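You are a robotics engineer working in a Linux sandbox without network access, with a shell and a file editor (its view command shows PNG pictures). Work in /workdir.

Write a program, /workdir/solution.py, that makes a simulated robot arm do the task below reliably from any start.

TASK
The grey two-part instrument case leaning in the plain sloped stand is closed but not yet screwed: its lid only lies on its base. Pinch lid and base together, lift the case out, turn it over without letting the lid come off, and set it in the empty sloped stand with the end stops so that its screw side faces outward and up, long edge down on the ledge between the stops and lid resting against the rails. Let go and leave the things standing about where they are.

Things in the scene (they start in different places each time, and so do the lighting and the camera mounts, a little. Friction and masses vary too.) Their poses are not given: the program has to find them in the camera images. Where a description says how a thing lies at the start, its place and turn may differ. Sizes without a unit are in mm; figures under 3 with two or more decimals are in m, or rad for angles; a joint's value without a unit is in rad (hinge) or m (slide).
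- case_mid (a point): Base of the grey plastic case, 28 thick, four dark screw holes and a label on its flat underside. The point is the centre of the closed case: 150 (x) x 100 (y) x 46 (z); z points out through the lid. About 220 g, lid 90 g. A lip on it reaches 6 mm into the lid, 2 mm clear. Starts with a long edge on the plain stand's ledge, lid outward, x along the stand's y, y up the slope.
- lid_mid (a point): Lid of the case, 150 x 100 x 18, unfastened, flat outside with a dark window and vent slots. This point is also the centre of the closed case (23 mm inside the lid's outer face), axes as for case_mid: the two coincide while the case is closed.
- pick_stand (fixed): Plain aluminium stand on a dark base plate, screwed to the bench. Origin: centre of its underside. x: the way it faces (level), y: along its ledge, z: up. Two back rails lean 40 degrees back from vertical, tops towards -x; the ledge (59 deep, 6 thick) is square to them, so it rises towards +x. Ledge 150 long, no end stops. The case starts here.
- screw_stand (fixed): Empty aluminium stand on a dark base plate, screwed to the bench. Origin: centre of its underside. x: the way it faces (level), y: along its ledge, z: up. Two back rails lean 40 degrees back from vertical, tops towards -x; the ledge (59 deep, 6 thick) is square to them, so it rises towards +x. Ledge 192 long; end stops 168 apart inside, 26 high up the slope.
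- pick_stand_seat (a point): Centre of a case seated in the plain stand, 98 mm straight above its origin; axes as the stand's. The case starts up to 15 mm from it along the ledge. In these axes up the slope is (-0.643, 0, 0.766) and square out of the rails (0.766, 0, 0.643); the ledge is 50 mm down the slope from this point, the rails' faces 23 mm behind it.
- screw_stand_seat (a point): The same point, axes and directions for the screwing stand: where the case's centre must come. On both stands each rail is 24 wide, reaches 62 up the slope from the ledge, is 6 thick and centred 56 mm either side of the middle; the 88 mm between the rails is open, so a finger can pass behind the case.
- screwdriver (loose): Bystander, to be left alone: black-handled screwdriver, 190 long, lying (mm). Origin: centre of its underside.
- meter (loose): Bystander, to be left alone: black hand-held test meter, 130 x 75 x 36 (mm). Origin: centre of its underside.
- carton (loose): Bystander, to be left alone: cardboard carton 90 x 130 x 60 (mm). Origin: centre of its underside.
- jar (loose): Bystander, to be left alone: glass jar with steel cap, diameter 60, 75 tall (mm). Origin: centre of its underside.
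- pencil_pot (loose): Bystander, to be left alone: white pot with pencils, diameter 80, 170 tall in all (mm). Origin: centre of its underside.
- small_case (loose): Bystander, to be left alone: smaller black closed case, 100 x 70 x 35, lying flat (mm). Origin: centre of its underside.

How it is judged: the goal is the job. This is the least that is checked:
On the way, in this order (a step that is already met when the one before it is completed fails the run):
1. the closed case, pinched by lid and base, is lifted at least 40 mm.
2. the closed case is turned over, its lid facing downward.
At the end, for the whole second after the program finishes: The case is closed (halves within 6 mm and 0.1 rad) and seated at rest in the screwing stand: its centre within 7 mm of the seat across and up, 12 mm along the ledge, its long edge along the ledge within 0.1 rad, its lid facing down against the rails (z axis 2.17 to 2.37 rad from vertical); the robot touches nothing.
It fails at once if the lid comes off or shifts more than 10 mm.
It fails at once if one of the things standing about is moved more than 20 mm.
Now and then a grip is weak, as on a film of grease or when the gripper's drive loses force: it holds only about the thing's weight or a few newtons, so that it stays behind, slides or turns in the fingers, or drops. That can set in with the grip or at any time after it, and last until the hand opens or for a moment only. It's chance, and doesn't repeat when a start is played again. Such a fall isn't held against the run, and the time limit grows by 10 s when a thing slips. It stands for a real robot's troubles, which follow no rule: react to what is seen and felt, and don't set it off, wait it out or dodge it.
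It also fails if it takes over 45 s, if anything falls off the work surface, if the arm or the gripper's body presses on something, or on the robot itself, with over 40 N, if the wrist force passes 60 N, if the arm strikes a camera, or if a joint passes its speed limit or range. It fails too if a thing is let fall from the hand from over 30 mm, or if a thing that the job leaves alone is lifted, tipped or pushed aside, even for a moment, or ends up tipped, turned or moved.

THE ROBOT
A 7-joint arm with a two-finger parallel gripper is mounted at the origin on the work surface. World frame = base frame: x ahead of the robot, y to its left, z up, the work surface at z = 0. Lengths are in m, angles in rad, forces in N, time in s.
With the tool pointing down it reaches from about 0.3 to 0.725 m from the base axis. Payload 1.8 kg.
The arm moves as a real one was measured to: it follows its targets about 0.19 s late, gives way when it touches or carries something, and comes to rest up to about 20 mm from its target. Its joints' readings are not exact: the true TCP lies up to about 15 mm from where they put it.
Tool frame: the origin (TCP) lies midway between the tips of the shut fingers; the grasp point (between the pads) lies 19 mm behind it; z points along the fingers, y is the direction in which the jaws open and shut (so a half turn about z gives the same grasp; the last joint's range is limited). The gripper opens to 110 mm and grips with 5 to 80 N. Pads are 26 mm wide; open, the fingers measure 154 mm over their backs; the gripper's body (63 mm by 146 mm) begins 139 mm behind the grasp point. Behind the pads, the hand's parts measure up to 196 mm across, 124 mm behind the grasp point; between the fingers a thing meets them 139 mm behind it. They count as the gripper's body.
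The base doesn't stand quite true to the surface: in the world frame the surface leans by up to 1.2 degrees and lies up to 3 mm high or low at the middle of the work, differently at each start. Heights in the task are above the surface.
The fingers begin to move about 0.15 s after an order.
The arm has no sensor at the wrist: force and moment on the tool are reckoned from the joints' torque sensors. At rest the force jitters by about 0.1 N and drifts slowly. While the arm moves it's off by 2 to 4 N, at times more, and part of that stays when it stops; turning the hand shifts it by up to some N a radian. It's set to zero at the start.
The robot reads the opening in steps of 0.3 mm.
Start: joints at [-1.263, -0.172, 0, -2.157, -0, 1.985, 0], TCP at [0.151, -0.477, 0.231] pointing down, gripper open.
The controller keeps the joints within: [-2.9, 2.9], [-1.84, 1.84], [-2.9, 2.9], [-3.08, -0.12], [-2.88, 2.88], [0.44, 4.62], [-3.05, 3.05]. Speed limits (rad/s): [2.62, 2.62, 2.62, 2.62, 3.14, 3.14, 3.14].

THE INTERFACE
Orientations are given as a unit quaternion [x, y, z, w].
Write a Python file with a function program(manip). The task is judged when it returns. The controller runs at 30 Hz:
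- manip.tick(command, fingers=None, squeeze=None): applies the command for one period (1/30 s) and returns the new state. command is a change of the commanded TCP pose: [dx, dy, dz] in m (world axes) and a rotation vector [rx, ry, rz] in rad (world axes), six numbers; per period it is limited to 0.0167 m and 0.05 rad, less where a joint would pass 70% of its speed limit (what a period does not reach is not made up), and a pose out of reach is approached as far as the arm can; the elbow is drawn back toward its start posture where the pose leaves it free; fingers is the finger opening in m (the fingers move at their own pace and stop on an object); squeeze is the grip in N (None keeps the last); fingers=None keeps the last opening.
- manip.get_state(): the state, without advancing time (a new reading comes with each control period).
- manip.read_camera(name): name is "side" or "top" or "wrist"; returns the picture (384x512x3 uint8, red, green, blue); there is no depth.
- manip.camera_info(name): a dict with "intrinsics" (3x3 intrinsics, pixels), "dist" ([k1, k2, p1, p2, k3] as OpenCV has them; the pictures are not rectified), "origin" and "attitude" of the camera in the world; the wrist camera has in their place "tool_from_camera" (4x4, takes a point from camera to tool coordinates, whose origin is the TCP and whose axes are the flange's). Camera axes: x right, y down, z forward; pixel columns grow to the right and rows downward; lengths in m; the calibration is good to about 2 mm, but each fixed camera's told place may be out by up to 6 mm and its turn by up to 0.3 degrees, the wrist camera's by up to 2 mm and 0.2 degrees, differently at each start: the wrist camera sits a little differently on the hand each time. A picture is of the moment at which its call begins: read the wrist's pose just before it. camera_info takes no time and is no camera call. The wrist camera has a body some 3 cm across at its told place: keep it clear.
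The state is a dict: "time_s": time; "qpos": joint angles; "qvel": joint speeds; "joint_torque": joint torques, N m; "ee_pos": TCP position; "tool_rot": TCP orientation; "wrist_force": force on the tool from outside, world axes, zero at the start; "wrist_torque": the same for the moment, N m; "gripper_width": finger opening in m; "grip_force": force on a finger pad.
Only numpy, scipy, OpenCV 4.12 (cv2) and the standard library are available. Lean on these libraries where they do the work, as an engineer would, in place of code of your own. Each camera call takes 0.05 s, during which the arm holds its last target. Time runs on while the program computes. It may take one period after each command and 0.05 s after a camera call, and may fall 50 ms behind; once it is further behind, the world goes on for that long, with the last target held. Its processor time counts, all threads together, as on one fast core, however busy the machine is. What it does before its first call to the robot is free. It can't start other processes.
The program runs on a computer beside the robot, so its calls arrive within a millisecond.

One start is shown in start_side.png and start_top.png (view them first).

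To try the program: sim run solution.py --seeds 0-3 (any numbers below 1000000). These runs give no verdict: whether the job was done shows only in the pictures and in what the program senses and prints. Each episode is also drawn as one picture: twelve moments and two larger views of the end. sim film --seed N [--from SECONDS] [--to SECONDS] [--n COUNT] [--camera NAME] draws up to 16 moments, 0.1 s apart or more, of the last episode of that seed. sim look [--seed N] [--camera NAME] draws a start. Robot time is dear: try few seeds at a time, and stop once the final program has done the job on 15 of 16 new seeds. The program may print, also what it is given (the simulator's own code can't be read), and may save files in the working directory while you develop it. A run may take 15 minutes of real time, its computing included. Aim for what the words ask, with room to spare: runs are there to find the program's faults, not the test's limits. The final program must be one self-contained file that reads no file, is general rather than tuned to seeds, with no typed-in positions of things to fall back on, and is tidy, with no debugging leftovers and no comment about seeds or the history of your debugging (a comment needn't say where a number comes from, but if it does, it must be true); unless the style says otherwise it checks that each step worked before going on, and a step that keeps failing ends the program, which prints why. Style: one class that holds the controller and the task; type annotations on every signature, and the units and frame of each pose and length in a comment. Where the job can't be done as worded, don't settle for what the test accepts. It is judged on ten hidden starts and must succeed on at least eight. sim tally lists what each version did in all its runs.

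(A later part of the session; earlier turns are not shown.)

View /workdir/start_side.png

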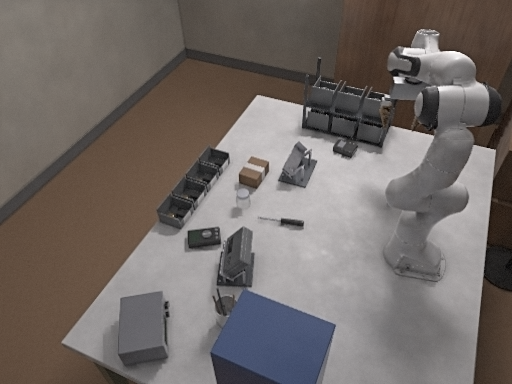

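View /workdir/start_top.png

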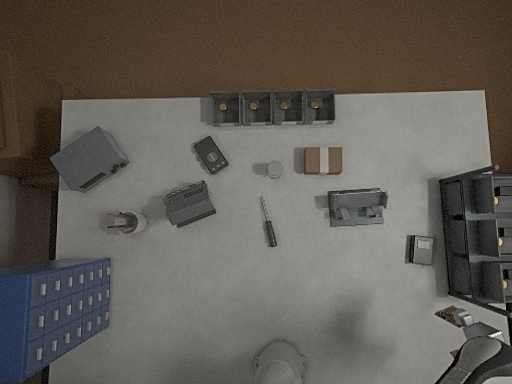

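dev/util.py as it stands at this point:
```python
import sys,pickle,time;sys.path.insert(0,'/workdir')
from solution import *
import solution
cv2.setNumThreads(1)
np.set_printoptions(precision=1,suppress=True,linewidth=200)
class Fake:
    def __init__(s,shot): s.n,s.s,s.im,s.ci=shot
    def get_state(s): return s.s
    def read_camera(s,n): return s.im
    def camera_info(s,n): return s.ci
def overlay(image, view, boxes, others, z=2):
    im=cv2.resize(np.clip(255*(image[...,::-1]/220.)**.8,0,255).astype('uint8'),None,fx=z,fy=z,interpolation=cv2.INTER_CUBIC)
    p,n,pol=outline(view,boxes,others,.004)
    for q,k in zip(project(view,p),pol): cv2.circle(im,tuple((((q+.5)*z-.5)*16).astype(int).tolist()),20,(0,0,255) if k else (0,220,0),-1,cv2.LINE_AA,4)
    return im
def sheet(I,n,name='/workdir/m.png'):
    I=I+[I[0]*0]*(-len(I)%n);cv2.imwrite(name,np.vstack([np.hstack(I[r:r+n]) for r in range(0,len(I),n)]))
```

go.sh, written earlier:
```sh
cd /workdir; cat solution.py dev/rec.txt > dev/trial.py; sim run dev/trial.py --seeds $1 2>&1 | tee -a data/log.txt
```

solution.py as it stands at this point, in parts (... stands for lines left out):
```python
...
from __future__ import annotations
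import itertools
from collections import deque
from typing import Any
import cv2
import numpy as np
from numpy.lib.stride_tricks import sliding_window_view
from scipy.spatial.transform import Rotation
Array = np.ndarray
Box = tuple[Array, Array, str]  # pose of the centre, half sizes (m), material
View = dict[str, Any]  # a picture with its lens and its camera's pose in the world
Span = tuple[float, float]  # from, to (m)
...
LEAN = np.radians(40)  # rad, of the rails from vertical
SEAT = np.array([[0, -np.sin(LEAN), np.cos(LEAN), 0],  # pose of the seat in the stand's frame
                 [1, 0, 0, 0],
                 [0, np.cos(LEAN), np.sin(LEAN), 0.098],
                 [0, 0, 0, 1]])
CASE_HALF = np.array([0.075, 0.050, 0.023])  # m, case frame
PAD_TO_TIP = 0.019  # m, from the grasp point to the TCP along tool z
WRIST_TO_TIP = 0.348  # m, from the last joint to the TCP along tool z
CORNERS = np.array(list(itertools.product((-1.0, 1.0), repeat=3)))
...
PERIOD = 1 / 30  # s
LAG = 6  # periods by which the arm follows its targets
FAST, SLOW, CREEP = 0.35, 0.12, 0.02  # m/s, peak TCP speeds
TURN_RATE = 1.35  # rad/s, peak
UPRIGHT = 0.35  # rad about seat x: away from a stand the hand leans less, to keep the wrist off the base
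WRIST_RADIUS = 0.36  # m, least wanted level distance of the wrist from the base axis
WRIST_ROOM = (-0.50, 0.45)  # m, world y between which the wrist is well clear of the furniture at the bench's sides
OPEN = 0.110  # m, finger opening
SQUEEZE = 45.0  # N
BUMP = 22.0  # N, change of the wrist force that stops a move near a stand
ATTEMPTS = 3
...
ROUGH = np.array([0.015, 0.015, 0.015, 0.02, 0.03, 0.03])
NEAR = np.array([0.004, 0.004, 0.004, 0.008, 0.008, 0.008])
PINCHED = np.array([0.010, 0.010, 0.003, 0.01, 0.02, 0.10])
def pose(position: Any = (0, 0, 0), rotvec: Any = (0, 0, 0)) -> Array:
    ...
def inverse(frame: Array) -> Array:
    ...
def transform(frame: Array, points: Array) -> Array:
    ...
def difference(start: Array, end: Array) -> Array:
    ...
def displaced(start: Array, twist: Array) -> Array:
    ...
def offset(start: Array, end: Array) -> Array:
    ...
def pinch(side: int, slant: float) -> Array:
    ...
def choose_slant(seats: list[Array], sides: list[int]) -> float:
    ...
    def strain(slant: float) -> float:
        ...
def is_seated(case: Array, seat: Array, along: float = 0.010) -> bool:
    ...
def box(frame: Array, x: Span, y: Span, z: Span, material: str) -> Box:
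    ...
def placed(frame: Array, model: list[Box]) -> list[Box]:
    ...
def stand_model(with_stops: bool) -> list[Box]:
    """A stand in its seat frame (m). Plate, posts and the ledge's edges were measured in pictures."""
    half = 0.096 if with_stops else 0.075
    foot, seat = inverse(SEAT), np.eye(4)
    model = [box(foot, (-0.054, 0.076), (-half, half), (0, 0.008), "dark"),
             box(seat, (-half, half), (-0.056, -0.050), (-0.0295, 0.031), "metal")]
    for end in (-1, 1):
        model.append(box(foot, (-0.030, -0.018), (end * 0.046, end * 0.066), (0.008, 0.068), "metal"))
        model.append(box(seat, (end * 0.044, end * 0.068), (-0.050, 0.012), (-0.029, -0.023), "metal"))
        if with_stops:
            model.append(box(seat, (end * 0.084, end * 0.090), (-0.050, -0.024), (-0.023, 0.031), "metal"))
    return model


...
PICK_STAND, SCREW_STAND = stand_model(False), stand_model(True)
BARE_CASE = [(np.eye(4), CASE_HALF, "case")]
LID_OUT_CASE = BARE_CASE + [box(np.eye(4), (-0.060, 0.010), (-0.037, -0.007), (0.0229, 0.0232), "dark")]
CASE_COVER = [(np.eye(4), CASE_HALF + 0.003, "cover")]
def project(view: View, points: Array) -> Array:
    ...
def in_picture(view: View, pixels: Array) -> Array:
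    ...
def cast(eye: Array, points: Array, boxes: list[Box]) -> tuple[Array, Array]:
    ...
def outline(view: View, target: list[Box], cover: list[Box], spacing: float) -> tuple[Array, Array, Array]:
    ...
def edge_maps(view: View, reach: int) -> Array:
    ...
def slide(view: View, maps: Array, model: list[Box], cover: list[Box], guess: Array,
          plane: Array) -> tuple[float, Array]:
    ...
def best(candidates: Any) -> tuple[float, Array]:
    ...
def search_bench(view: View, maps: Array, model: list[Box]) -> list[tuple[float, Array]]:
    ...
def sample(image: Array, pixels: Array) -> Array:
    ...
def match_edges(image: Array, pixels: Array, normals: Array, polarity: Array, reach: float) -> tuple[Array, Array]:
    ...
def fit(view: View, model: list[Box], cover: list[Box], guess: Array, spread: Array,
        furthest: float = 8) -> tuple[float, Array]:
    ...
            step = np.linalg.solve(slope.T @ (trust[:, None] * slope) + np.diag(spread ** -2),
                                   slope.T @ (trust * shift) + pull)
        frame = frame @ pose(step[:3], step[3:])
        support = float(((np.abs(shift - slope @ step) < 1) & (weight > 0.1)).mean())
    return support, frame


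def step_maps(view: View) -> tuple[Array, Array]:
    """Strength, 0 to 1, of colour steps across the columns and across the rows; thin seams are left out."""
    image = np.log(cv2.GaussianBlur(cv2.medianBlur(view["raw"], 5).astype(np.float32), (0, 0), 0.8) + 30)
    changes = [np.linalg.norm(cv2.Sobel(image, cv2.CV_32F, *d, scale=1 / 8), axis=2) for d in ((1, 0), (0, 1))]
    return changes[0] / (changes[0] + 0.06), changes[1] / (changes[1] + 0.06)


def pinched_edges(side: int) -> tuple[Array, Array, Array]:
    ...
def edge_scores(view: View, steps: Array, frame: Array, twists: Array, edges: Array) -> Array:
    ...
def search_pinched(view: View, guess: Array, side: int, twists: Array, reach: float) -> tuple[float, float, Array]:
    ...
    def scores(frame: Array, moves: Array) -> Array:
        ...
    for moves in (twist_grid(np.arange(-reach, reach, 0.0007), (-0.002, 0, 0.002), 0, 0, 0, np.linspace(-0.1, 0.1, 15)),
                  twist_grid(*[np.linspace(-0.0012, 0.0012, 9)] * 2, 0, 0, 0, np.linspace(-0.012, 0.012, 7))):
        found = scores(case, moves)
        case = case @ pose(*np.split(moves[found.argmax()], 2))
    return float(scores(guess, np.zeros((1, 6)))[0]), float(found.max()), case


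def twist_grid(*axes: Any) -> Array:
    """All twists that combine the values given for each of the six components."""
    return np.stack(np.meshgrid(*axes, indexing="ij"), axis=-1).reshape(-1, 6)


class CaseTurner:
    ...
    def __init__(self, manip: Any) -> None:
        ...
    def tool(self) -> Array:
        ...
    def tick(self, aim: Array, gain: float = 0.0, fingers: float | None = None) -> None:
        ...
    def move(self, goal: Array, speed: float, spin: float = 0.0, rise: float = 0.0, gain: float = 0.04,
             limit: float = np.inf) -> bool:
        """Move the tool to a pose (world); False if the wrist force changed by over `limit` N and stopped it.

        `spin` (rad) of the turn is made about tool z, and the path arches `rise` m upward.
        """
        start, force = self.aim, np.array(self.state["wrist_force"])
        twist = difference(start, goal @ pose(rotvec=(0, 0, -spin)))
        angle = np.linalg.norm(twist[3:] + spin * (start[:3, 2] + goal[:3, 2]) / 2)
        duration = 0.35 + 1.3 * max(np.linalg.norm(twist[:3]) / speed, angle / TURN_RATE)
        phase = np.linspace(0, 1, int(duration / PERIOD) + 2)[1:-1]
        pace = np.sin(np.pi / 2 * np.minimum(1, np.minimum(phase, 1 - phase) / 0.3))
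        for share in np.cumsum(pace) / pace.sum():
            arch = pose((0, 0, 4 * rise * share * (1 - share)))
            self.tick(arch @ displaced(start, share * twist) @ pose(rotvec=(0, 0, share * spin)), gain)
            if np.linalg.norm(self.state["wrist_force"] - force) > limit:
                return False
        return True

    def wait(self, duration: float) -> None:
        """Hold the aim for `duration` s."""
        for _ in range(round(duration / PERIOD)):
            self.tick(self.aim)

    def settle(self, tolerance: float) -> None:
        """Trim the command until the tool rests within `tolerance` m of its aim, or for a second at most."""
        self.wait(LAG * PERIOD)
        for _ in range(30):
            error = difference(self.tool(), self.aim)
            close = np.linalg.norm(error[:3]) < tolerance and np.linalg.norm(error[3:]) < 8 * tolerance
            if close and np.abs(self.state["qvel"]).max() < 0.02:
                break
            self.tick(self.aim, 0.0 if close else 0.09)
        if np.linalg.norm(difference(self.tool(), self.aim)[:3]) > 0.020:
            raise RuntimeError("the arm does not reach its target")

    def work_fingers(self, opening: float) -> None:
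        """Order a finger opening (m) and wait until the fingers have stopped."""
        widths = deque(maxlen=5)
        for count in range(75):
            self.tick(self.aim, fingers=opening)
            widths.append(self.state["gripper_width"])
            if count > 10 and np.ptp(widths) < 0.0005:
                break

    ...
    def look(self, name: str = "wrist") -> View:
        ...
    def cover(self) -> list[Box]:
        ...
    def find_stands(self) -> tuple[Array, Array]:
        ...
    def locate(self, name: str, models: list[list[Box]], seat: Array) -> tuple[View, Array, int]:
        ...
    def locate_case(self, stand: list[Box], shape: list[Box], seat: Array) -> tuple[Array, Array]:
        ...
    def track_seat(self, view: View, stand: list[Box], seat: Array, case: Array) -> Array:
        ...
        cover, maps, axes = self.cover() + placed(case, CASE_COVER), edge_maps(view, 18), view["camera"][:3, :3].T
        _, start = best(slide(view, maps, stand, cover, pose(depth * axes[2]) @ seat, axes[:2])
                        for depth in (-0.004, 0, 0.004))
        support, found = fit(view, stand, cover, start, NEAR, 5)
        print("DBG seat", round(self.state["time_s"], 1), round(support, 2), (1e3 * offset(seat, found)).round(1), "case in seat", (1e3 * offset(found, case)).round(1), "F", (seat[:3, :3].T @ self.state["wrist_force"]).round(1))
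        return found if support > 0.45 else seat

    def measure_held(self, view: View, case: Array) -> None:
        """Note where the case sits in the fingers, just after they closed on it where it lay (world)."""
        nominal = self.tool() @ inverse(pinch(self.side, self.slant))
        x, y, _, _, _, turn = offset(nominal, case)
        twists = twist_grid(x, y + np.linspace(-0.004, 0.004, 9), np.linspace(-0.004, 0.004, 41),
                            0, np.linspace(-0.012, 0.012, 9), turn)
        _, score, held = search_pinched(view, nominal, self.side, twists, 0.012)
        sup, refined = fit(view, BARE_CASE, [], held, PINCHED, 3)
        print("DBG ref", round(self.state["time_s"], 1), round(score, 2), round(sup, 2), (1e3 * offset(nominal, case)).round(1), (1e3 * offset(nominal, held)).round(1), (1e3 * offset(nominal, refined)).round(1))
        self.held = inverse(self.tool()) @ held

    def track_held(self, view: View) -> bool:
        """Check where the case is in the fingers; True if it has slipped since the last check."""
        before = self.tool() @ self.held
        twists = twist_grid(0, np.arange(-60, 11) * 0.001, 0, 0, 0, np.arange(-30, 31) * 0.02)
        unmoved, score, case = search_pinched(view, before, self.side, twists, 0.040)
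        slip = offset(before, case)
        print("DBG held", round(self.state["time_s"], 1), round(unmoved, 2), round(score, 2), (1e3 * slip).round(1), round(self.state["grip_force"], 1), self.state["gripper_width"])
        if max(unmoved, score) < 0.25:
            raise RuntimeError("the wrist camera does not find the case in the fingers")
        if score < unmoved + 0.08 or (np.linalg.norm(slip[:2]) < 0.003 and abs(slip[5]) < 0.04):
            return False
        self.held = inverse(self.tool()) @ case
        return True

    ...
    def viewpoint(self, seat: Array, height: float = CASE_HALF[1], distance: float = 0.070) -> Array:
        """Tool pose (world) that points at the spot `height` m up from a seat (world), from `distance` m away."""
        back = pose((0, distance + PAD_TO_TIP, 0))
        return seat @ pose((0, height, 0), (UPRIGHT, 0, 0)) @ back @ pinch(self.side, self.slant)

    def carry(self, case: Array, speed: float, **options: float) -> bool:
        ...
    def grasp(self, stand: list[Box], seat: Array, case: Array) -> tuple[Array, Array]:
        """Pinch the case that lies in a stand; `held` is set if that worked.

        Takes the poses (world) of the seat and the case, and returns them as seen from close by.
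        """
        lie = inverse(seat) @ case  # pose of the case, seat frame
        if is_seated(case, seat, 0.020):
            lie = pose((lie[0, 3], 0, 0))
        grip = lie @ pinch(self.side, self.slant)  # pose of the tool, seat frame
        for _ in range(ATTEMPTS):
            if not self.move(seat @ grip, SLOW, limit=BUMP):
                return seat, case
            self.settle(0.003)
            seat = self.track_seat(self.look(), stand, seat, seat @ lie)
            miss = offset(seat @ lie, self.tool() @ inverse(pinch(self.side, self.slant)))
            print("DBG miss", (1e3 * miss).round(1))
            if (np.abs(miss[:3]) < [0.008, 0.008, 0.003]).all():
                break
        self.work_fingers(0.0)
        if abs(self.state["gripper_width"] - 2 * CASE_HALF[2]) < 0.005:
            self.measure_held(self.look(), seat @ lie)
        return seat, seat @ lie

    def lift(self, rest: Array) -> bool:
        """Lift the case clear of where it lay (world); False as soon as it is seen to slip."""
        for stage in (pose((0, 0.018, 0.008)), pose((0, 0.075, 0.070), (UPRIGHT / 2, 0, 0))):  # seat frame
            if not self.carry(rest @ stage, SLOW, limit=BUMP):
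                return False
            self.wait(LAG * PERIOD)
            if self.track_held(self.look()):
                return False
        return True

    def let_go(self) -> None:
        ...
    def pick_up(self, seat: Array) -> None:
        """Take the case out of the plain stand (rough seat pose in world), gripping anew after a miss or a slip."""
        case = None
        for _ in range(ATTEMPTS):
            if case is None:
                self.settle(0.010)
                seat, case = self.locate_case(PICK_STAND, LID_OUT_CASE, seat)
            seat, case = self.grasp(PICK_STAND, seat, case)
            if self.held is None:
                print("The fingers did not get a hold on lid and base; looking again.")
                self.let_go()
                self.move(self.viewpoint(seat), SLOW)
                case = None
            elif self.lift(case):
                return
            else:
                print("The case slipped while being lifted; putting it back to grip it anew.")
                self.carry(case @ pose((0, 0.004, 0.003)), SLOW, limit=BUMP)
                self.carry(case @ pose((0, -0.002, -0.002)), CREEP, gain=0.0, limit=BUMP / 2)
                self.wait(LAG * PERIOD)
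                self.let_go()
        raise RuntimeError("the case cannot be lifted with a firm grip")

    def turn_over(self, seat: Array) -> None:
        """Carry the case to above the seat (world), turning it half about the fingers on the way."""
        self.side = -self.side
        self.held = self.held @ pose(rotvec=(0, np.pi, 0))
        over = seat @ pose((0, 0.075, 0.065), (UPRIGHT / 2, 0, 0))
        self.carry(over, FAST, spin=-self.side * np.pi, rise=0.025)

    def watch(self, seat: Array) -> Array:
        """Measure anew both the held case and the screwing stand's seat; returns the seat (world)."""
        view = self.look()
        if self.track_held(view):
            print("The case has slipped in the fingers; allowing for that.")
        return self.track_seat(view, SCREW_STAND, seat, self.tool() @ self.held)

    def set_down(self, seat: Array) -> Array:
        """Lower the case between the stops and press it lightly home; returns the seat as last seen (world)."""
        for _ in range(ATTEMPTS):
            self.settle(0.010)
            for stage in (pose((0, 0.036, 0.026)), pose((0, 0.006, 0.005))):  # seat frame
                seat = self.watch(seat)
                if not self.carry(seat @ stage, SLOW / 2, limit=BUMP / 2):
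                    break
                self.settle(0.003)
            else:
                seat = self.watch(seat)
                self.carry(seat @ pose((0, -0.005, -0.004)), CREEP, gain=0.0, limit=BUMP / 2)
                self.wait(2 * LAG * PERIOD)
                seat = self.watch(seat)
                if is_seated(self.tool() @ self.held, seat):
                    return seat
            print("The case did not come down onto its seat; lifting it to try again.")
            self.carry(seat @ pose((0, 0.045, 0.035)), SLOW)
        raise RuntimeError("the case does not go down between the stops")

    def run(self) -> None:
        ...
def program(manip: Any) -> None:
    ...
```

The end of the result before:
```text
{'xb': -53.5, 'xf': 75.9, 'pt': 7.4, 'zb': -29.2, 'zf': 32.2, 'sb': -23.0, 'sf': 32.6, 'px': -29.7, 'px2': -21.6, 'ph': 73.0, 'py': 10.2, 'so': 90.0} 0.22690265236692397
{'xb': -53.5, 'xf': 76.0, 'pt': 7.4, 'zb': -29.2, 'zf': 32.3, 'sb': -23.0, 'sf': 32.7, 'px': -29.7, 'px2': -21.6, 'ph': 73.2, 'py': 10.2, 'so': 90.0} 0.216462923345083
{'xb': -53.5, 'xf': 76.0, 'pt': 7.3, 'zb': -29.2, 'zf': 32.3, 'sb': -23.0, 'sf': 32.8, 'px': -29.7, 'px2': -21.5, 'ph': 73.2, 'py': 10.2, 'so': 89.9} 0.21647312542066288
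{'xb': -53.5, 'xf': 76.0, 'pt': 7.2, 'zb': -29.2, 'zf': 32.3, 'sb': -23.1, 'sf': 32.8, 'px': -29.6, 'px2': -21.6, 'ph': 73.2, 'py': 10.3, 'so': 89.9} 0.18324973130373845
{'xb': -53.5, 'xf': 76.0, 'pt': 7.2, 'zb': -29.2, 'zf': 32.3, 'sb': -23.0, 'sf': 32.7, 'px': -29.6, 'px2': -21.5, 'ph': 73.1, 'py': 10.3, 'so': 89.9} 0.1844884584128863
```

```bash
cd /workdir; python3 - <<'E'
s=open('solution.py').read()
def cut(a,b,new):
    global s
    i=s.index(a);j=s.index(b,i);s=s[:i]+new+s[j:]
s=s.replace('(-0.054, 0.076), (-half, half), (0, 0.008)','(-0.0535, 0.076), (-half, half), (0, 0.0075)').replace('(-0.0295, 0.031)','(-0.029, 0.0325)').replace('(-0.023, 0.031)','(-0.023, 0.0325)').replace('(-0.030, -0.018), (end * 0.046, end * 0.066), (0.008, 0.068)','(-0.0297, -0.0217), (end * 0.046, end * 0.066), (0.0075, 0.073)')
cut('def step_maps','def twist_grid','''def border_maps(view: View) -> dict[str, Array]:
    """How much, 0 to 1, each pixel looks like the left, right or top border of a plain area, or like a crease.

    Thin seams are filtered out, and the fingers' ribs do not count because nothing next to them is plain.
    """
    image = np.log(cv2.GaussianBlur(cv2.medianBlur(view["raw"], 5).astype(np.float32), (0, 0), 0.8) + 30)
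    changes = [np.linalg.norm(cv2.Sobel(image, cv2.CV_32F, *d, scale=1 / 8), axis=2) for d in ((1, 0), (0, 1))]
    columns, rows = (change / (change + 0.06) for change in changes)
    busy = cv2.blur(np.maximum(columns, rows), (5, 5))
    return {"left": columns * (1 - np.roll(busy, -6, axis=1)), "right": columns * (1 - np.roll(busy, 6, axis=1)),
            "top": rows * (1 - np.roll(busy, -6, axis=0))}


def search_pinched(view: View, guess: Array, side: int, twists: Array, reach: float,
                   clear: bool) -> tuple[float, float, Array]:
    """Find the pinched case among twists (case frame) of a guess (world), and up to `reach` m along its x.

    The camera looks at the upper face and at the end face side * x, whose lower edge is used only if
    the case is `clear` of a stand. Returns the score of the guess, the best score and the best pose (world).
    """
    maps = border_maps(view)

    def score(frame: Array, moves: Array, edges: list[tuple[str, Any, Any]]) -> Array:
        turns, total = Rotation.from_rotvec(moves[:, 3:]).as_matrix().transpose(0, 2, 1), 0.0
        for name, start, end in edges:
            points = np.linspace(start, end, 20) * CASE_HALF @ turns + moves[:, None, :3]
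            total = total + sample(maps[name], project(view, transform(frame, points))).mean(1)
        return total / len(edges)

    # Each edge: its map, and its two ends as shares of the case's half sizes
    faces = (("left", -side), ("right", side))
    long = [(name, (-0.3 * side, 1, z), (0.95 * side, 1, z)) for name, z in faces]
    every = long + [(name, (side, 0.9, z), (side, -0.7, z)) for name, z in faces]
    every += [("top", (side, y, -0.85), (side, y, 0.85)) for y in ((1, -1) if clear else (1,))]
    case = guess
    for moves, edges in (
            (twists, long),
            (twist_grid(np.arange(-reach, reach, 0.0008), (-0.002, 0, 0.002), 0, 0, 0, np.linspace(-0.1, 0.1, 13)), every),
            (twist_grid(*[np.linspace(-0.0015, 0.0015, 11)] * 2, 0, 0, 0, np.linspace(-0.02, 0.02, 9)), every)):
        scores = score(case, moves, edges)
        case = case @ pose(*np.split(moves[scores.argmax()], 2))
    return float(score(guess, np.zeros((1, 6)), every)[0]), float(scores.max()), case


''')
s=s.replace("border of a plain area, or like a crease.","border of a plain area.")
s=s.replace('back @ pinch(self.side, self.slant)','back @ pinch(self.side, 0.0)')
open('solution.py','w').write(s)
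E
cat > dev/h2.py <<'E'
from util import *
rng=np.random.default_rng(0)
for fn in sys.argv[1:]:
  print(fn);held=None;n=0
  for c in pickle.load(open(fn,'rb')):
    if 'held' not in c['name']:continue
    t=CaseTurner(Fake(c['shot']));v=t.look();side=c['side'];nom=t.tool()@inverse(pinch(side,c['slant']))
    if c['name']=='measure_held':
        x,y,_,_,_,turn=offset(nom,c['args'][0]);tw=twist_grid(x,y+np.linspace(-.004,.004,9),np.linspace(-.004,.004,41),0,np.linspace(-.012,.012,9),turn)
        _,sc,f=search_pinched(v,nom,side,tw,.012,False);print('ref',round(sc,2),1e3*offset(nom,c['args'][0]),1e3*offset(nom,f));held=inverse(t.tool())@f;s0=side;n=0;continue
    if side!=s0: held=held@pose(rotvec=(0,np.pi,0));s0=side
    n+=1;clear=n in(2,3,4);g=t.tool()@held;tw=twist_grid(0,np.arange(-60,11)*.001,0,0,0,np.arange(-30,31)*.02)
    t0=time.process_time();u,sc,f=search_pinched(v,g,side,tw,.04,clear);t0=time.process_time()-t0
    if sc>u+(.03 if clear else .08):held=inverse(t.tool())@f
    E=[]
    for k in range(6):
        d=rng.uniform(-1,1,6)*[.02,.005,0,0,0,.3]+[0,rng.uniform(0,.03),0,0,0,0];_,_,f2=search_pinched(v,f@pose(d[:3],d[3:]),side,tw,.04,clear);e=offset(f,f2);E.append(int(1e3*max(abs(e[:2]).max(),abs(e[5])*.05)))
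    print('%.1f %d %.2f %.2f'%(t.state['time_s'],clear,u,sc),1e3*offset(g,f)[[0,1,5]],round(t0,2),E)
E
cd dev; python3 h2.py ../data/calls_*
```

```text
../data/calls_1799221400495686531.pkl
ref 0.44 [ 6.8 -2.   1.2 11.9 -2.2  3.2] [  2.   -4.7  -0.1  -0.1  12.  -13.4]
14.6 0 0.44 0.45 [ 1.5 -0.3  6.7] 0.06 [0, 0, 0, 0, 0, 0]
16.1 1 0.44 0.47 [-0.2  1.5 11.7] 0.07 [0, 0, 0, 0, 0, 0]
20.8 1 0.59 0.62 [ -0.2   0.7 -10. ] 0.06 [0, 0, 0, 0, 0, 0]
23.6 1 0.61 0.62 [-1.1 -1.6  6.7] 0.07 [0, 0, 0, 0, 0, 0]
26.2 0 0.53 0.53 [ 0.2 -0.1  1.7] 0.06 [0, 0, 0, 0, 0, 0]
27.9 0 0.44 0.54 [-0.4  0.2 33.3] 0.07 [0, 0, 0, 0, 0, 0]
../data/calls_1799221405764574760.pkl
ref 0.55 [-0.1 -2.8  0.   5.3 -1.2 -5.6] [ -7.6  -1.9   1.4   0.1  -6.  -23.9]
16.9 0 0.52 0.52 [ 0.2 -0.9 -8.3] 0.06 [0, 0, 0, 0, 0, 0]
18.4 1 0.57 0.58 [0.  0.3 1.7] 0.07 [0, 0, 0, 0, 0, 0]
23.4 1 0.41 0.42 [ 0.3  0.6 -0. ] 0.07 [0, 0, 0, 0, 0, 0]
25.8 1 0.37 0.40 [0.2 0.1 5. ] 0.08 [0, 0, 0, 0, 1, 0]
27.4 0 0.37 0.41 [ 2.3  0.4 15. ] 0.06 [0, 0, 0, 0, 0, 0]
29.2 0 0.29 0.39 [ 1.8  1.  11.7] 0.07 [0, 0, 0, 0, 0, 0]
../data/calls_1799221410513878527.pkl
ref 0.38 [ 7.   2.5 -7.8 17.4 10.5  0. ] [ 4.6  6.1 -1.   0.   6.  10. ]
14.6 0 0.40 0.41 [ 0.2 -0.7 -3.3] 0.06 [0, 0, 0, 0, 0, 0]
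16.1 1 0.42 0.46 [-0.5 -0.6 -8.3] 0.07 [0, 0, 0, 0, 0, 0]
20.9 1 0.46 0.47 [-0.3 -0.6  3.3] 0.07 [0, 0, 0, 0, 0, 0]
23.8 1 0.43 0.43 [ 0.  -0.9  8.3] 0.07 [0, 0, 0, 0, 0, 0]
26.2 0 0.47 0.48 [ 0.1  0.8 -5. ] 0.06 [1, 0, 0, 0, 0, 0]
27.9 0 0.37 0.45 [ 0.2  0.6 10. ] 0.06 [0, 0, 0, 0, 0, 0]
30.3 0 0.47 0.48 [ -0.4   1.  -10. ] 0.06 [0, 0, 0, 2, 0, 0]
32.4 0 0.42 0.43 [-0.2 -0.4  3.3] 0.06 [0, 0, 0, 0, 0, 0]
33.9 0 0.45 0.46 [0.  0.3 0. ] 0.07 [0, 0, 0, 0, 0, 0]
35.8 0 0.41 0.47 [ 0.1 -0.3 10. ] 0.06 [0, 0, 0, 0, 0, 0]
```

```bash
cd /workdir; python3 - <<'E'
s=open('solution.py').read()
def cut(a,b,new):
    global s
    i=s.index(a);j=s.index(b,i);s=s[:i]+new+s[j:]
cut('        _, score, held = search_pinched','    # Task','''        _, score, held = search_pinched(view, nominal, self.side, twists, 0.012, False)
        print("DBG ref", round(self.state["time_s"], 1), round(score, 2), (1e3 * offset(nominal, case)).round(1), (1e3 * offset(nominal, held)).round(1))
        self.held = inverse(self.tool()) @ held

    def track_held(self, view: View, clear: bool) -> bool:
        """Measure the case in the fingers, `clear` of the stands or not; True if it slipped since the last time."""
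        before = self.tool() @ self.held
        twists = twist_grid(0, np.arange(-60, 11) * 0.001, 0, 0, 0, np.arange(-30, 31) * 0.02)
        unmoved, score, case = search_pinched(view, before, self.side, twists, 0.040, clear)
        slip = offset(before, case)
        print("DBG held", round(self.state["time_s"], 1), round(unmoved, 2), round(score, 2), (1e3 * slip[[0, 1, 5]]).round(1), round(self.state["grip_force"], 1), self.state["gripper_width"])
        if max(unmoved, score) < 0.2:
            raise RuntimeError("the wrist camera does not find the case in the fingers")
        if score < unmoved + (0.03 if clear else 0.08):
            return False
        self.held = inverse(self.tool()) @ case
        return bool(np.linalg.norm(slip[:2]) > 0.006 or abs(slip[5]) > 0.08)

''')
cut('        for stage in (pose((0, 0.018','        return True','''        stages = (pose((0, 0.018, 0.008)), False), (pose((0, 0.075, 0.070), (UPRIGHT / 2, 0, 0)), True)  # seat frame
        for stage, clear in stages:
            if not self.carry(rest @ stage, SLOW, limit=BUMP):
                return False
            self.wait(LAG * PERIOD)
            if self.track_held(self.look(), clear):
                return False
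''')
s=s.replace('def watch(self, seat: Array)','def watch(self, seat: Array, clear: bool)').replace('if self.track_held(view):','if self.track_held(view, clear):')
s=s.replace('''                seat = self.watch(seat)
                if not self.carry''','''                seat = self.watch(seat, True)
                if not self.carry''').replace('self.watch(seat)','self.watch(seat, False)')
cut('    def settle','    def work_fingers','''    def settle(self, tolerance: float) -> None:
        """Trim the command until the tool rests within `tolerance` m of its aim, or for a second at most."""
        weights = np.array([1, 1, 1, 0.1, 0.1, 0.1])  # a rad counts as 0.1 m
        self.wait(LAG * PERIOD)
        for _ in range(30):
            before = self.tool()
            close = np.linalg.norm(weights * difference(before, self.aim)) < tolerance
            self.tick(self.aim, 0.0 if close else 0.09)
            if close and np.linalg.norm(weights * difference(before, self.tool())) < 0.0003:
                return
        if np.linalg.norm(weights * difference(self.tool(), self.aim)) > 0.020:
            raise RuntimeError("the arm does not reach its target")

''')
s=s.replace('self.settle(0.010)','self.settle(0.012)')
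open('solution.py','w').write(s)
E
bash dev/go.sh 2,5,18,35
```

```text
seed 2: ran (29.23 s, 2.02 s of it while the program computed)
  peaks (forces smoothed over 0.04 s; joint_speed as a share of its limit): {'wrist_N': 9.71, 'joint_speed': 0.72}
  printed:
    DBG slant 0.5499999999999999
    DBG the screwing stand 3.5 0.82 [-8.2 -0.2 -3.1 -8.3 -4.7  3.9] [0.53]
    DBG the case in its stand 7.6 0.78 [ -7.7  -0.3   4.1 -26.1 -19.7 -28.4] [0.33, 0.35, 0.37, 0.45, 0.38, 0.36, 0.34]
    DBG seat 7.6 0.9 [ 0.6  0.1  0.2 -0.3  1.2  0.9] case in seat [-0.5  1.4  0.1  3.  -2.  -0.4] F [ 1.4  1.5 -2.3]
    DBG lie [-0.5  1.4  0.1  3.  -2.  -0.4]
    DBG seat 10.9 0.6 [ 3.7  4.6  1.7 -3.9  0.5  4.4] case in seat [-4.2 -4.6 -1.7  3.9 -0.5 -4.4] F [-0.3 -1.1 -2.4]
    DBG miss [ -4.5  -3.6   4.2 -14.7   5.8 -14.5]
    DBG seat 12.1 0.82 [ 0.2 -0.7  0.3 -1.2  7.3  7.9] case in seat [-0.7  0.7 -0.3  1.2 -7.3 -7.9] F [-0.7 -0.4 -1.4]
    DBG miss [ -1.7   2.    0.5  -3.8  -8.1 -12.3]
    DBG ref 12.7 0.44 [ 1.3 -1.5  1.1 -1.1  9.3  9.9] [ 2.2  0.   0.8  0.   3.  23.3]
    DBG held 13.5 0.44 0.44 [ 0.  0. -0.] 45.0 0.043848
    DBG held 15.0 0.39 0.42 [ 0.3 -0.7 10. ] 45.0 0.043848
    DBG held 19.2 0.5 0.54 [-0.5 -0.3 -3.3] 45.0 0.043848
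    DBG seat 19.2 0.62 [-1.1  3.2 -1.7  5.   2.9  2. ] case in seat [  3.2  74.   65.6 182.  -49.3  11.7] F [-0.1 -2.3 -3.6]
    DBG held 21.5 0.47 0.47 [ 0.  -0.4 -3.3] 45.0 0.043848
    DBG seat 21.5 0.7 [ 3.5 -2.8 -0.4 -1.5  2.   2. ] case in seat [-1.7 40.1 27.2 -4.1 -8.6  7.4] F [-0.4 -3.1 -3.3]
    DBG held 23.0 0.45 0.46 [ 0.4 -0.8 -3.3] 45.0 0.043848
    DBG seat 23.0 0.79 [ 0.2 -0.8  0.3 -0.8 -0.3  1.6] case in seat [ 0.6  7.3  3.3  2.3  2.4 -2. ] F [-1.7 -1.8 -2.1]
    DBG held 24.6 0.46 0.47 [  0.3  -1.1 -10. ] 45.0 0.044109
    DBG seat 24.6 0.75 [-0.1 -0.1 -0.  -0.2 -1.2  0.9] case in seat [ 1.5  1.8  0.7 -6.1 -5.   7. ] F [-4.2  9.9 -0.6]
    DBG the case in its stand 27.6 0.85 [-1.7 -0.9  2.5 -7.3 -4.7 -4.4] [0.54, 0.53, 0.53, 0.6, 0.48, 0.43, 0.42]
    DBG seat 27.6 0.93 [-0.1 -0.5 -0.3 -1.5  0.2  0.1] case in seat [ 0.2  3.1  1.   3.9 -1.   2.1] F [-2.3  0.6 -0.3]
    DBG lie [ 0.2  3.1  1.   3.9 -1.   2.1]
    Done: the case is seated in the screwing stand, screw side out.
    qmin [-1.26 -0.86 -1.6  -2.88 -1.26  1.99 -1.08] qmax [ 1.03  0.28  0.56 -2.16  0.56  3.16  1.61]
    data/run_1799221584841473495.pkl
seed 5: ran (31.58 s, 2.17 s of it while the program computed)
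  peaks (forces smoothed over 0.04 s; joint_speed as a share of its limit): {'wrist_N': 5.57, 'joint_speed': 0.53}
  printed:
    DBG slant 0.15
    DBG the screwing stand 5.7 0.95 [ -2.6  -3.   13.9 -21.  -21.3  10.6] [0.54]
    DBG the case in its stand 9.2 0.7 [-16.   -5.4  -7.9  -0.  -26.1 -31.4] [0.38, 0.39, 0.39, 0.4, 0.37, 0.33, 0.31]
    DBG seat 9.2 0.88 [ 0.  -0.8 -0.1  0.9  0.7  2. ] case in seat [ 0.3  4.9  1.3  3.  -6.1 -3.1] F [-0.8  0.8  0.3]
    DBG lie [ 0.3  4.9  1.3  3.  -6.1 -3.1]
    DBG seat 12.6 0.64 [ 6.4  0.8  1.2 -0.5  4.2  4. ] case in seat [-6.1 -0.8 -1.2  0.5 -4.2 -4. ] F [-1.2  1.  -2.8]
    DBG miss [ -9.2  -3.9   1.2 -10.1  -9.3  -6.2]
    DBG seat 13.9 0.7 [-0.3 -0.6 -0.4  1.1  2.7  6.8] case in seat [ 0.5  0.5  0.4 -1.1 -2.7 -6.8] F [-2.6 -0.4 -2.3]
    DBG miss [ 1.6  1.   1.5 -9.7  3.9  2. ]
    DBG ref 14.5 0.46 [-2.7 -1.5 -1.1  9.3 -1.8 -4.8] [ -0.8  -1.   -0.6  -0.1 -12.    5.2]
    DBG held 15.3 0.47 0.47 [-0.3 -0.4 -3.3] 44.9 0.044109
    DBG held 16.8 0.42 0.48 [ 0.5 -1.3  6.7] 44.9 0.044109
    DBG held 20.9 0.35 0.36 [-0.4  0.1  1.7] 44.9 0.044109
    DBG seat 20.9 0.93 [ 2.5 -0.4 -0.3 -2.2  0.8  6.3] case in seat [  0.   77.7  72.4 169.3   1.4 -24.1] F [-4.4 -1.9 -1.8]
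    DBG held 23.4 0.4 0.4 [-0.3  0.6 -3.3] 44.9 0.044109
    DBG seat 23.4 0.86 [ 1.2  4.  -1.3 -2.8  4.2  6.3] case in seat [-3.  32.3 29.1 -9.2  0.3 -2.6] F [-3.5 -1.9 -3.4]
    DBG held 25.2 0.38 0.39 [ -0.8   1.6 -13.3] 44.9 0.044109
    DBG seat 25.2 0.88 [-0.6  0.6 -0.9 -0.6  0.4  1.9] case in seat [ 0.4  5.6  5.   4.4 -3.  -3.2] F [-4.3 -3.9 -3.2]
    DBG held 27.1 0.42 0.43 [-0.   1.5 -1.7] 45.0 0.044109
    DBG seat 27.1 0.88 [-0.  -1.  -0.8 -0.2  1.4 -0.2] case in seat [ 2.6  0.1  0.9 -5.  -3.3  1.5] F [-3.8 -0.5 -2.6]
    DBG the case in its stand 29.9 0.78 [-3.3 -2.2  2.8  5.  -9.7 -0.5] [0.35, 0.38, 0.4, 0.43, 0.5, 0.45, 0.45]
    DBG seat 29.9 0.89 [ 0.3 -0.3 -0.2 -1.2  0.7 -2.5] case in seat [ 4.4  2.6  0.9  5.1 -0.7 -0.8] F [-5.4  1.2 -0.1]
    DBG lie [ 4.4  2.6  0.9  5.1 -0.7 -0.8]
    Done: the case is seated in the screwing stand, screw side out.
    qmin [-1.26 -1.02 -0.38 -2.69 -1.07  1.86 -0.4 ] qmax [ 0.94  0.32  1.22 -1.93  1.18  2.76  0.46]
    data/run_1799221584202613509.pkl
seed 18: ran (30.69 s, 2.02 s of it while the program computed)
  peaks (forces smoothed over 0.04 s; joint_speed as a share of its limit): {'wrist_N': 3.33, 'joint_speed': 0.7}
  printed:
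    DBG slant 0.5
    DBG the screwing stand 4.6 0.74 [ -8.7   1.    6.  -29.1 -16.1 -18.3] [0.49]
    DBG the case in its stand 9.1 0.64 [ -4.8  -6.2   6.1 -21.6 -16.6 -43.5] [0.31, 0.35, 0.34, 0.31, 0.27, 0.25, 0.24]
    DBG seat 9.1 0.68 [-0.2 -1.6 -0.6 -0.7  0.2  1.1] case in seat [-8.1  4.1  1.3  3.8 -1.8 -0.2] F [ 1.  -1.7  1.7]
    DBG lie [-8.1  4.1  1.3  3.8 -1.8 -0.2]
    DBG seat 12.4 0.69 [1.2 6.2 1.2 0.1 5.1 6.3] case in seat [-9.4 -6.1 -1.3 -0.1 -5.1 -6.3] F [ 1.7 -0.7  1.3]
    DBG miss [-1.  -7.  -0.5 -2.7 -8.1 -6.5]
    DBG ref 12.9 0.48 [ 1.7  7.   0.9  1.3  6.5 13.4] [  3.6   4.1   0.   -0.1 -12.   35. ]
    DBG held 13.8 0.52 0.52 [0.1 0.  1.7] 45.0 0.044109
    DBG held 15.3 0.51 0.51 [-0.1  0.5  5. ] 45.0 0.044109
    DBG held 19.9 0.53 0.54 [ 0.2  1.  -5. ] 45.0 0.044109
    DBG seat 19.9 0.89 [ 4.2 -0.4  2.6 -4.   5.8  9.2] case in seat [ -0.7  67.7  64.3 206.   12.4  15.1] F [-4.1 -2.7  1.6]
    DBG held 21.8 0.48 0.48 [ 0.5  0.7 -1.7] 45.0 0.044109
    DBG seat 21.8 0.82 [ 1.8  1.6 -1.8 -4.4  2.9  4. ] case in seat [ -3.2  33.7  26.8   8.2   4.7 -10.2] F [-3.2 -2.2  2.7]
    DBG held 23.9 0.47 0.48 [  0.    1.9 -13.3] 45.0 0.044109
    DBG seat 23.9 0.83 [ 0.3  1.3 -0.8 -2.3  1.3  1. ] case in seat [-0.9  5.   6.  -1.9  2.2  0.2] F [-3.3 -3.   1.4]
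    DBG held 25.6 0.35 0.44 [0.4 1.  6.7] 45.0 0.044109
    DBG seat 25.6 0.82 [ 0.1  0.5 -0.2 -1.9  0.9 -0.4] case in seat [-0.3  0.6  0.2 -4.5  1.3  3.9] F [-4.3  0.7  3.2]
    DBG the case in its stand 29.0 0.77 [-4.6 -2.1 -0.1  8.4 -7.1 -8.9] [0.33, 0.36, 0.41, 0.46, 0.38, 0.39, 0.39]
    DBG seat 29.0 0.78 [-0.3 -2.4 -1.1  0.7  0.7 -0.5] case in seat [ 0.3  3.6  1.4  1.2 -1.9  0.2] F [-3.4 -2.6  1.7]
    DBG lie [ 0.3  3.6  1.4  1.2 -1.9  0.2]
    Done: the case is seated in the screwing stand, screw side out.
    qmin [-1.26 -0.86 -1.65 -2.87 -1.29  1.94 -1.16] qmax [ 0.85  0.26  0.64 -2.1   1.14  3.43  1.74]
    data/run_1799221587204285295.pkl
seed 35: ran (29.97 s, 2.02 s of it while the program computed)
  peaks (forces smoothed over 0.04 s; joint_speed as a share of its limit): {'wrist_N': 9.23, 'joint_speed': 0.54}
  printed:
    DBG slant 0.32499999999999996
    DBG the screwing stand 4.4 0.75 [-9.1 -2.6  7.4 -8.5 -1.8  0.5] [0.5]
    DBG the case in its stand 8.3 0.63 [-12.6  -0.3  -5.7   6.1  18.3 -32.1] [0.4, 0.41, 0.42, 0.39, 0.45, 0.44, 0.38]
    DBG seat 8.3 0.81 [-0.3 -2.2 -1.5 -1.3 -1.7  0.9] case in seat [7.  2.6 1.6 1.4 0.3 2.7] F [ 1.5  0.4 -4.4]
    DBG lie [7.  2.6 1.6 1.4 0.3 2.7]
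    DBG seat 11.7 0.59 [ 8.1 -3.2 -2.5 -3.9  6.2  7.4] case in seat [-1.   3.2  2.6  3.9 -6.2 -7.4] F [-1.1  0.7 -2.5]
    DBG miss [-11.5  -0.1   7.  -10.8 -11.5  -7.3]
    DBG seat 13.2 0.58 [-0.5  0.3 -0.  -1.6  2.1  4.3] case in seat [ 7.5 -0.3  0.1  1.6 -2.1 -4.3] F [-0.4  0.9 -1.4]
    DBG miss [ 2.4  1.   0.5 -0.3 -3.9  3.9]
    DBG ref 13.8 0.49 [-1.9 -1.  -3.8  2.3 -4.5  4.5] [ -3.8   4.3  -0.2  -0.2 -12.   37.8]
    DBG held 14.6 0.5 0.5 [-0.2 -0.5 -5. ] 45.0 0.044109
    DBG held 16.1 0.53 0.54 [ 0.  -1.3 -6.7] 44.9 0.044109
    DBG held 20.0 0.52 0.55 [ 0.  -1.6  5. ] 44.9 0.044109
    DBG seat 20.0 0.92 [ 4.4  1.6  0.9 -1.3  4.3  5.3] case in seat [ -3.8  73.1  63.  177.4  40.   -9.8] F [ 4.1 -3.2 -4.1]
    DBG held 22.0 0.46 0.48 [-0.  -1.5  6.7] 44.9 0.044109
    DBG seat 22.0 0.85 [ 3.3  1.9 -2.4 -2.5  2.7  2.7] case in seat [-4.3 34.5 26.6  5.7 -1.4 -8.2] F [ 3.4 -2.7 -4.8]
    DBG held 23.8 0.4 0.42 [-0.2 -2.9 10. ] 44.9 0.044109
    DBG seat 23.8 0.82 [-0.1 -0.5 -1.3  1.3 -1.6  2.5] case in seat [-2.1  7.2  4.6 -2.4  1.5 -4.6] F [ 3.1 -2.5 -4.8]
    DBG held 25.4 0.35 0.44 [-0.  -0.7 16.7] 45.0 0.044109
    DBG seat 25.4 0.82 [ 0.2 -0.2 -0.4 -0.4  1.7 -0.5] case in seat [ -1.1   0.6   1.2 -10.7   1.8  11.9] F [ 1.9  9.1 -3.4]
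    DBG the case in its stand 28.3 0.77 [-6.9 -1.9  3.9 -2.8 -7.8 -6.7] [0.32, 0.33, 0.39, 0.45, 0.41, 0.4, 0.4]
    DBG seat 28.3 0.79 [ 0.  -4.  -2.3 -0.8  0.3  0.2] case in seat [ 0.   4.6  2.5  2.2 -1.1 -0.1] F [ 0.5  1.2 -1.5]
    DBG lie [ 0.   4.6  2.5  2.2 -1.1 -0.1]
    Done: the case is seated in the screwing stand, screw side out.
    qmin [-1.26 -1.17 -0.1  -2.9  -0.5   1.83 -1.31] qmax [ 0.51  0.41  1.39 -1.96  1.04  3.13  0.65]
    data/run_1799221582138140732.pkl
seed 2 drawn, picture: /workdir/pics/film_15_2.png
seed 5 drawn, picture: /workdir/pics/film_15_5.png
seed 18 drawn, picture: /workdir/pics/film_15_18.png
seed 35 drawn, picture: /workdir/pics/film_15_35.png
4 run
```

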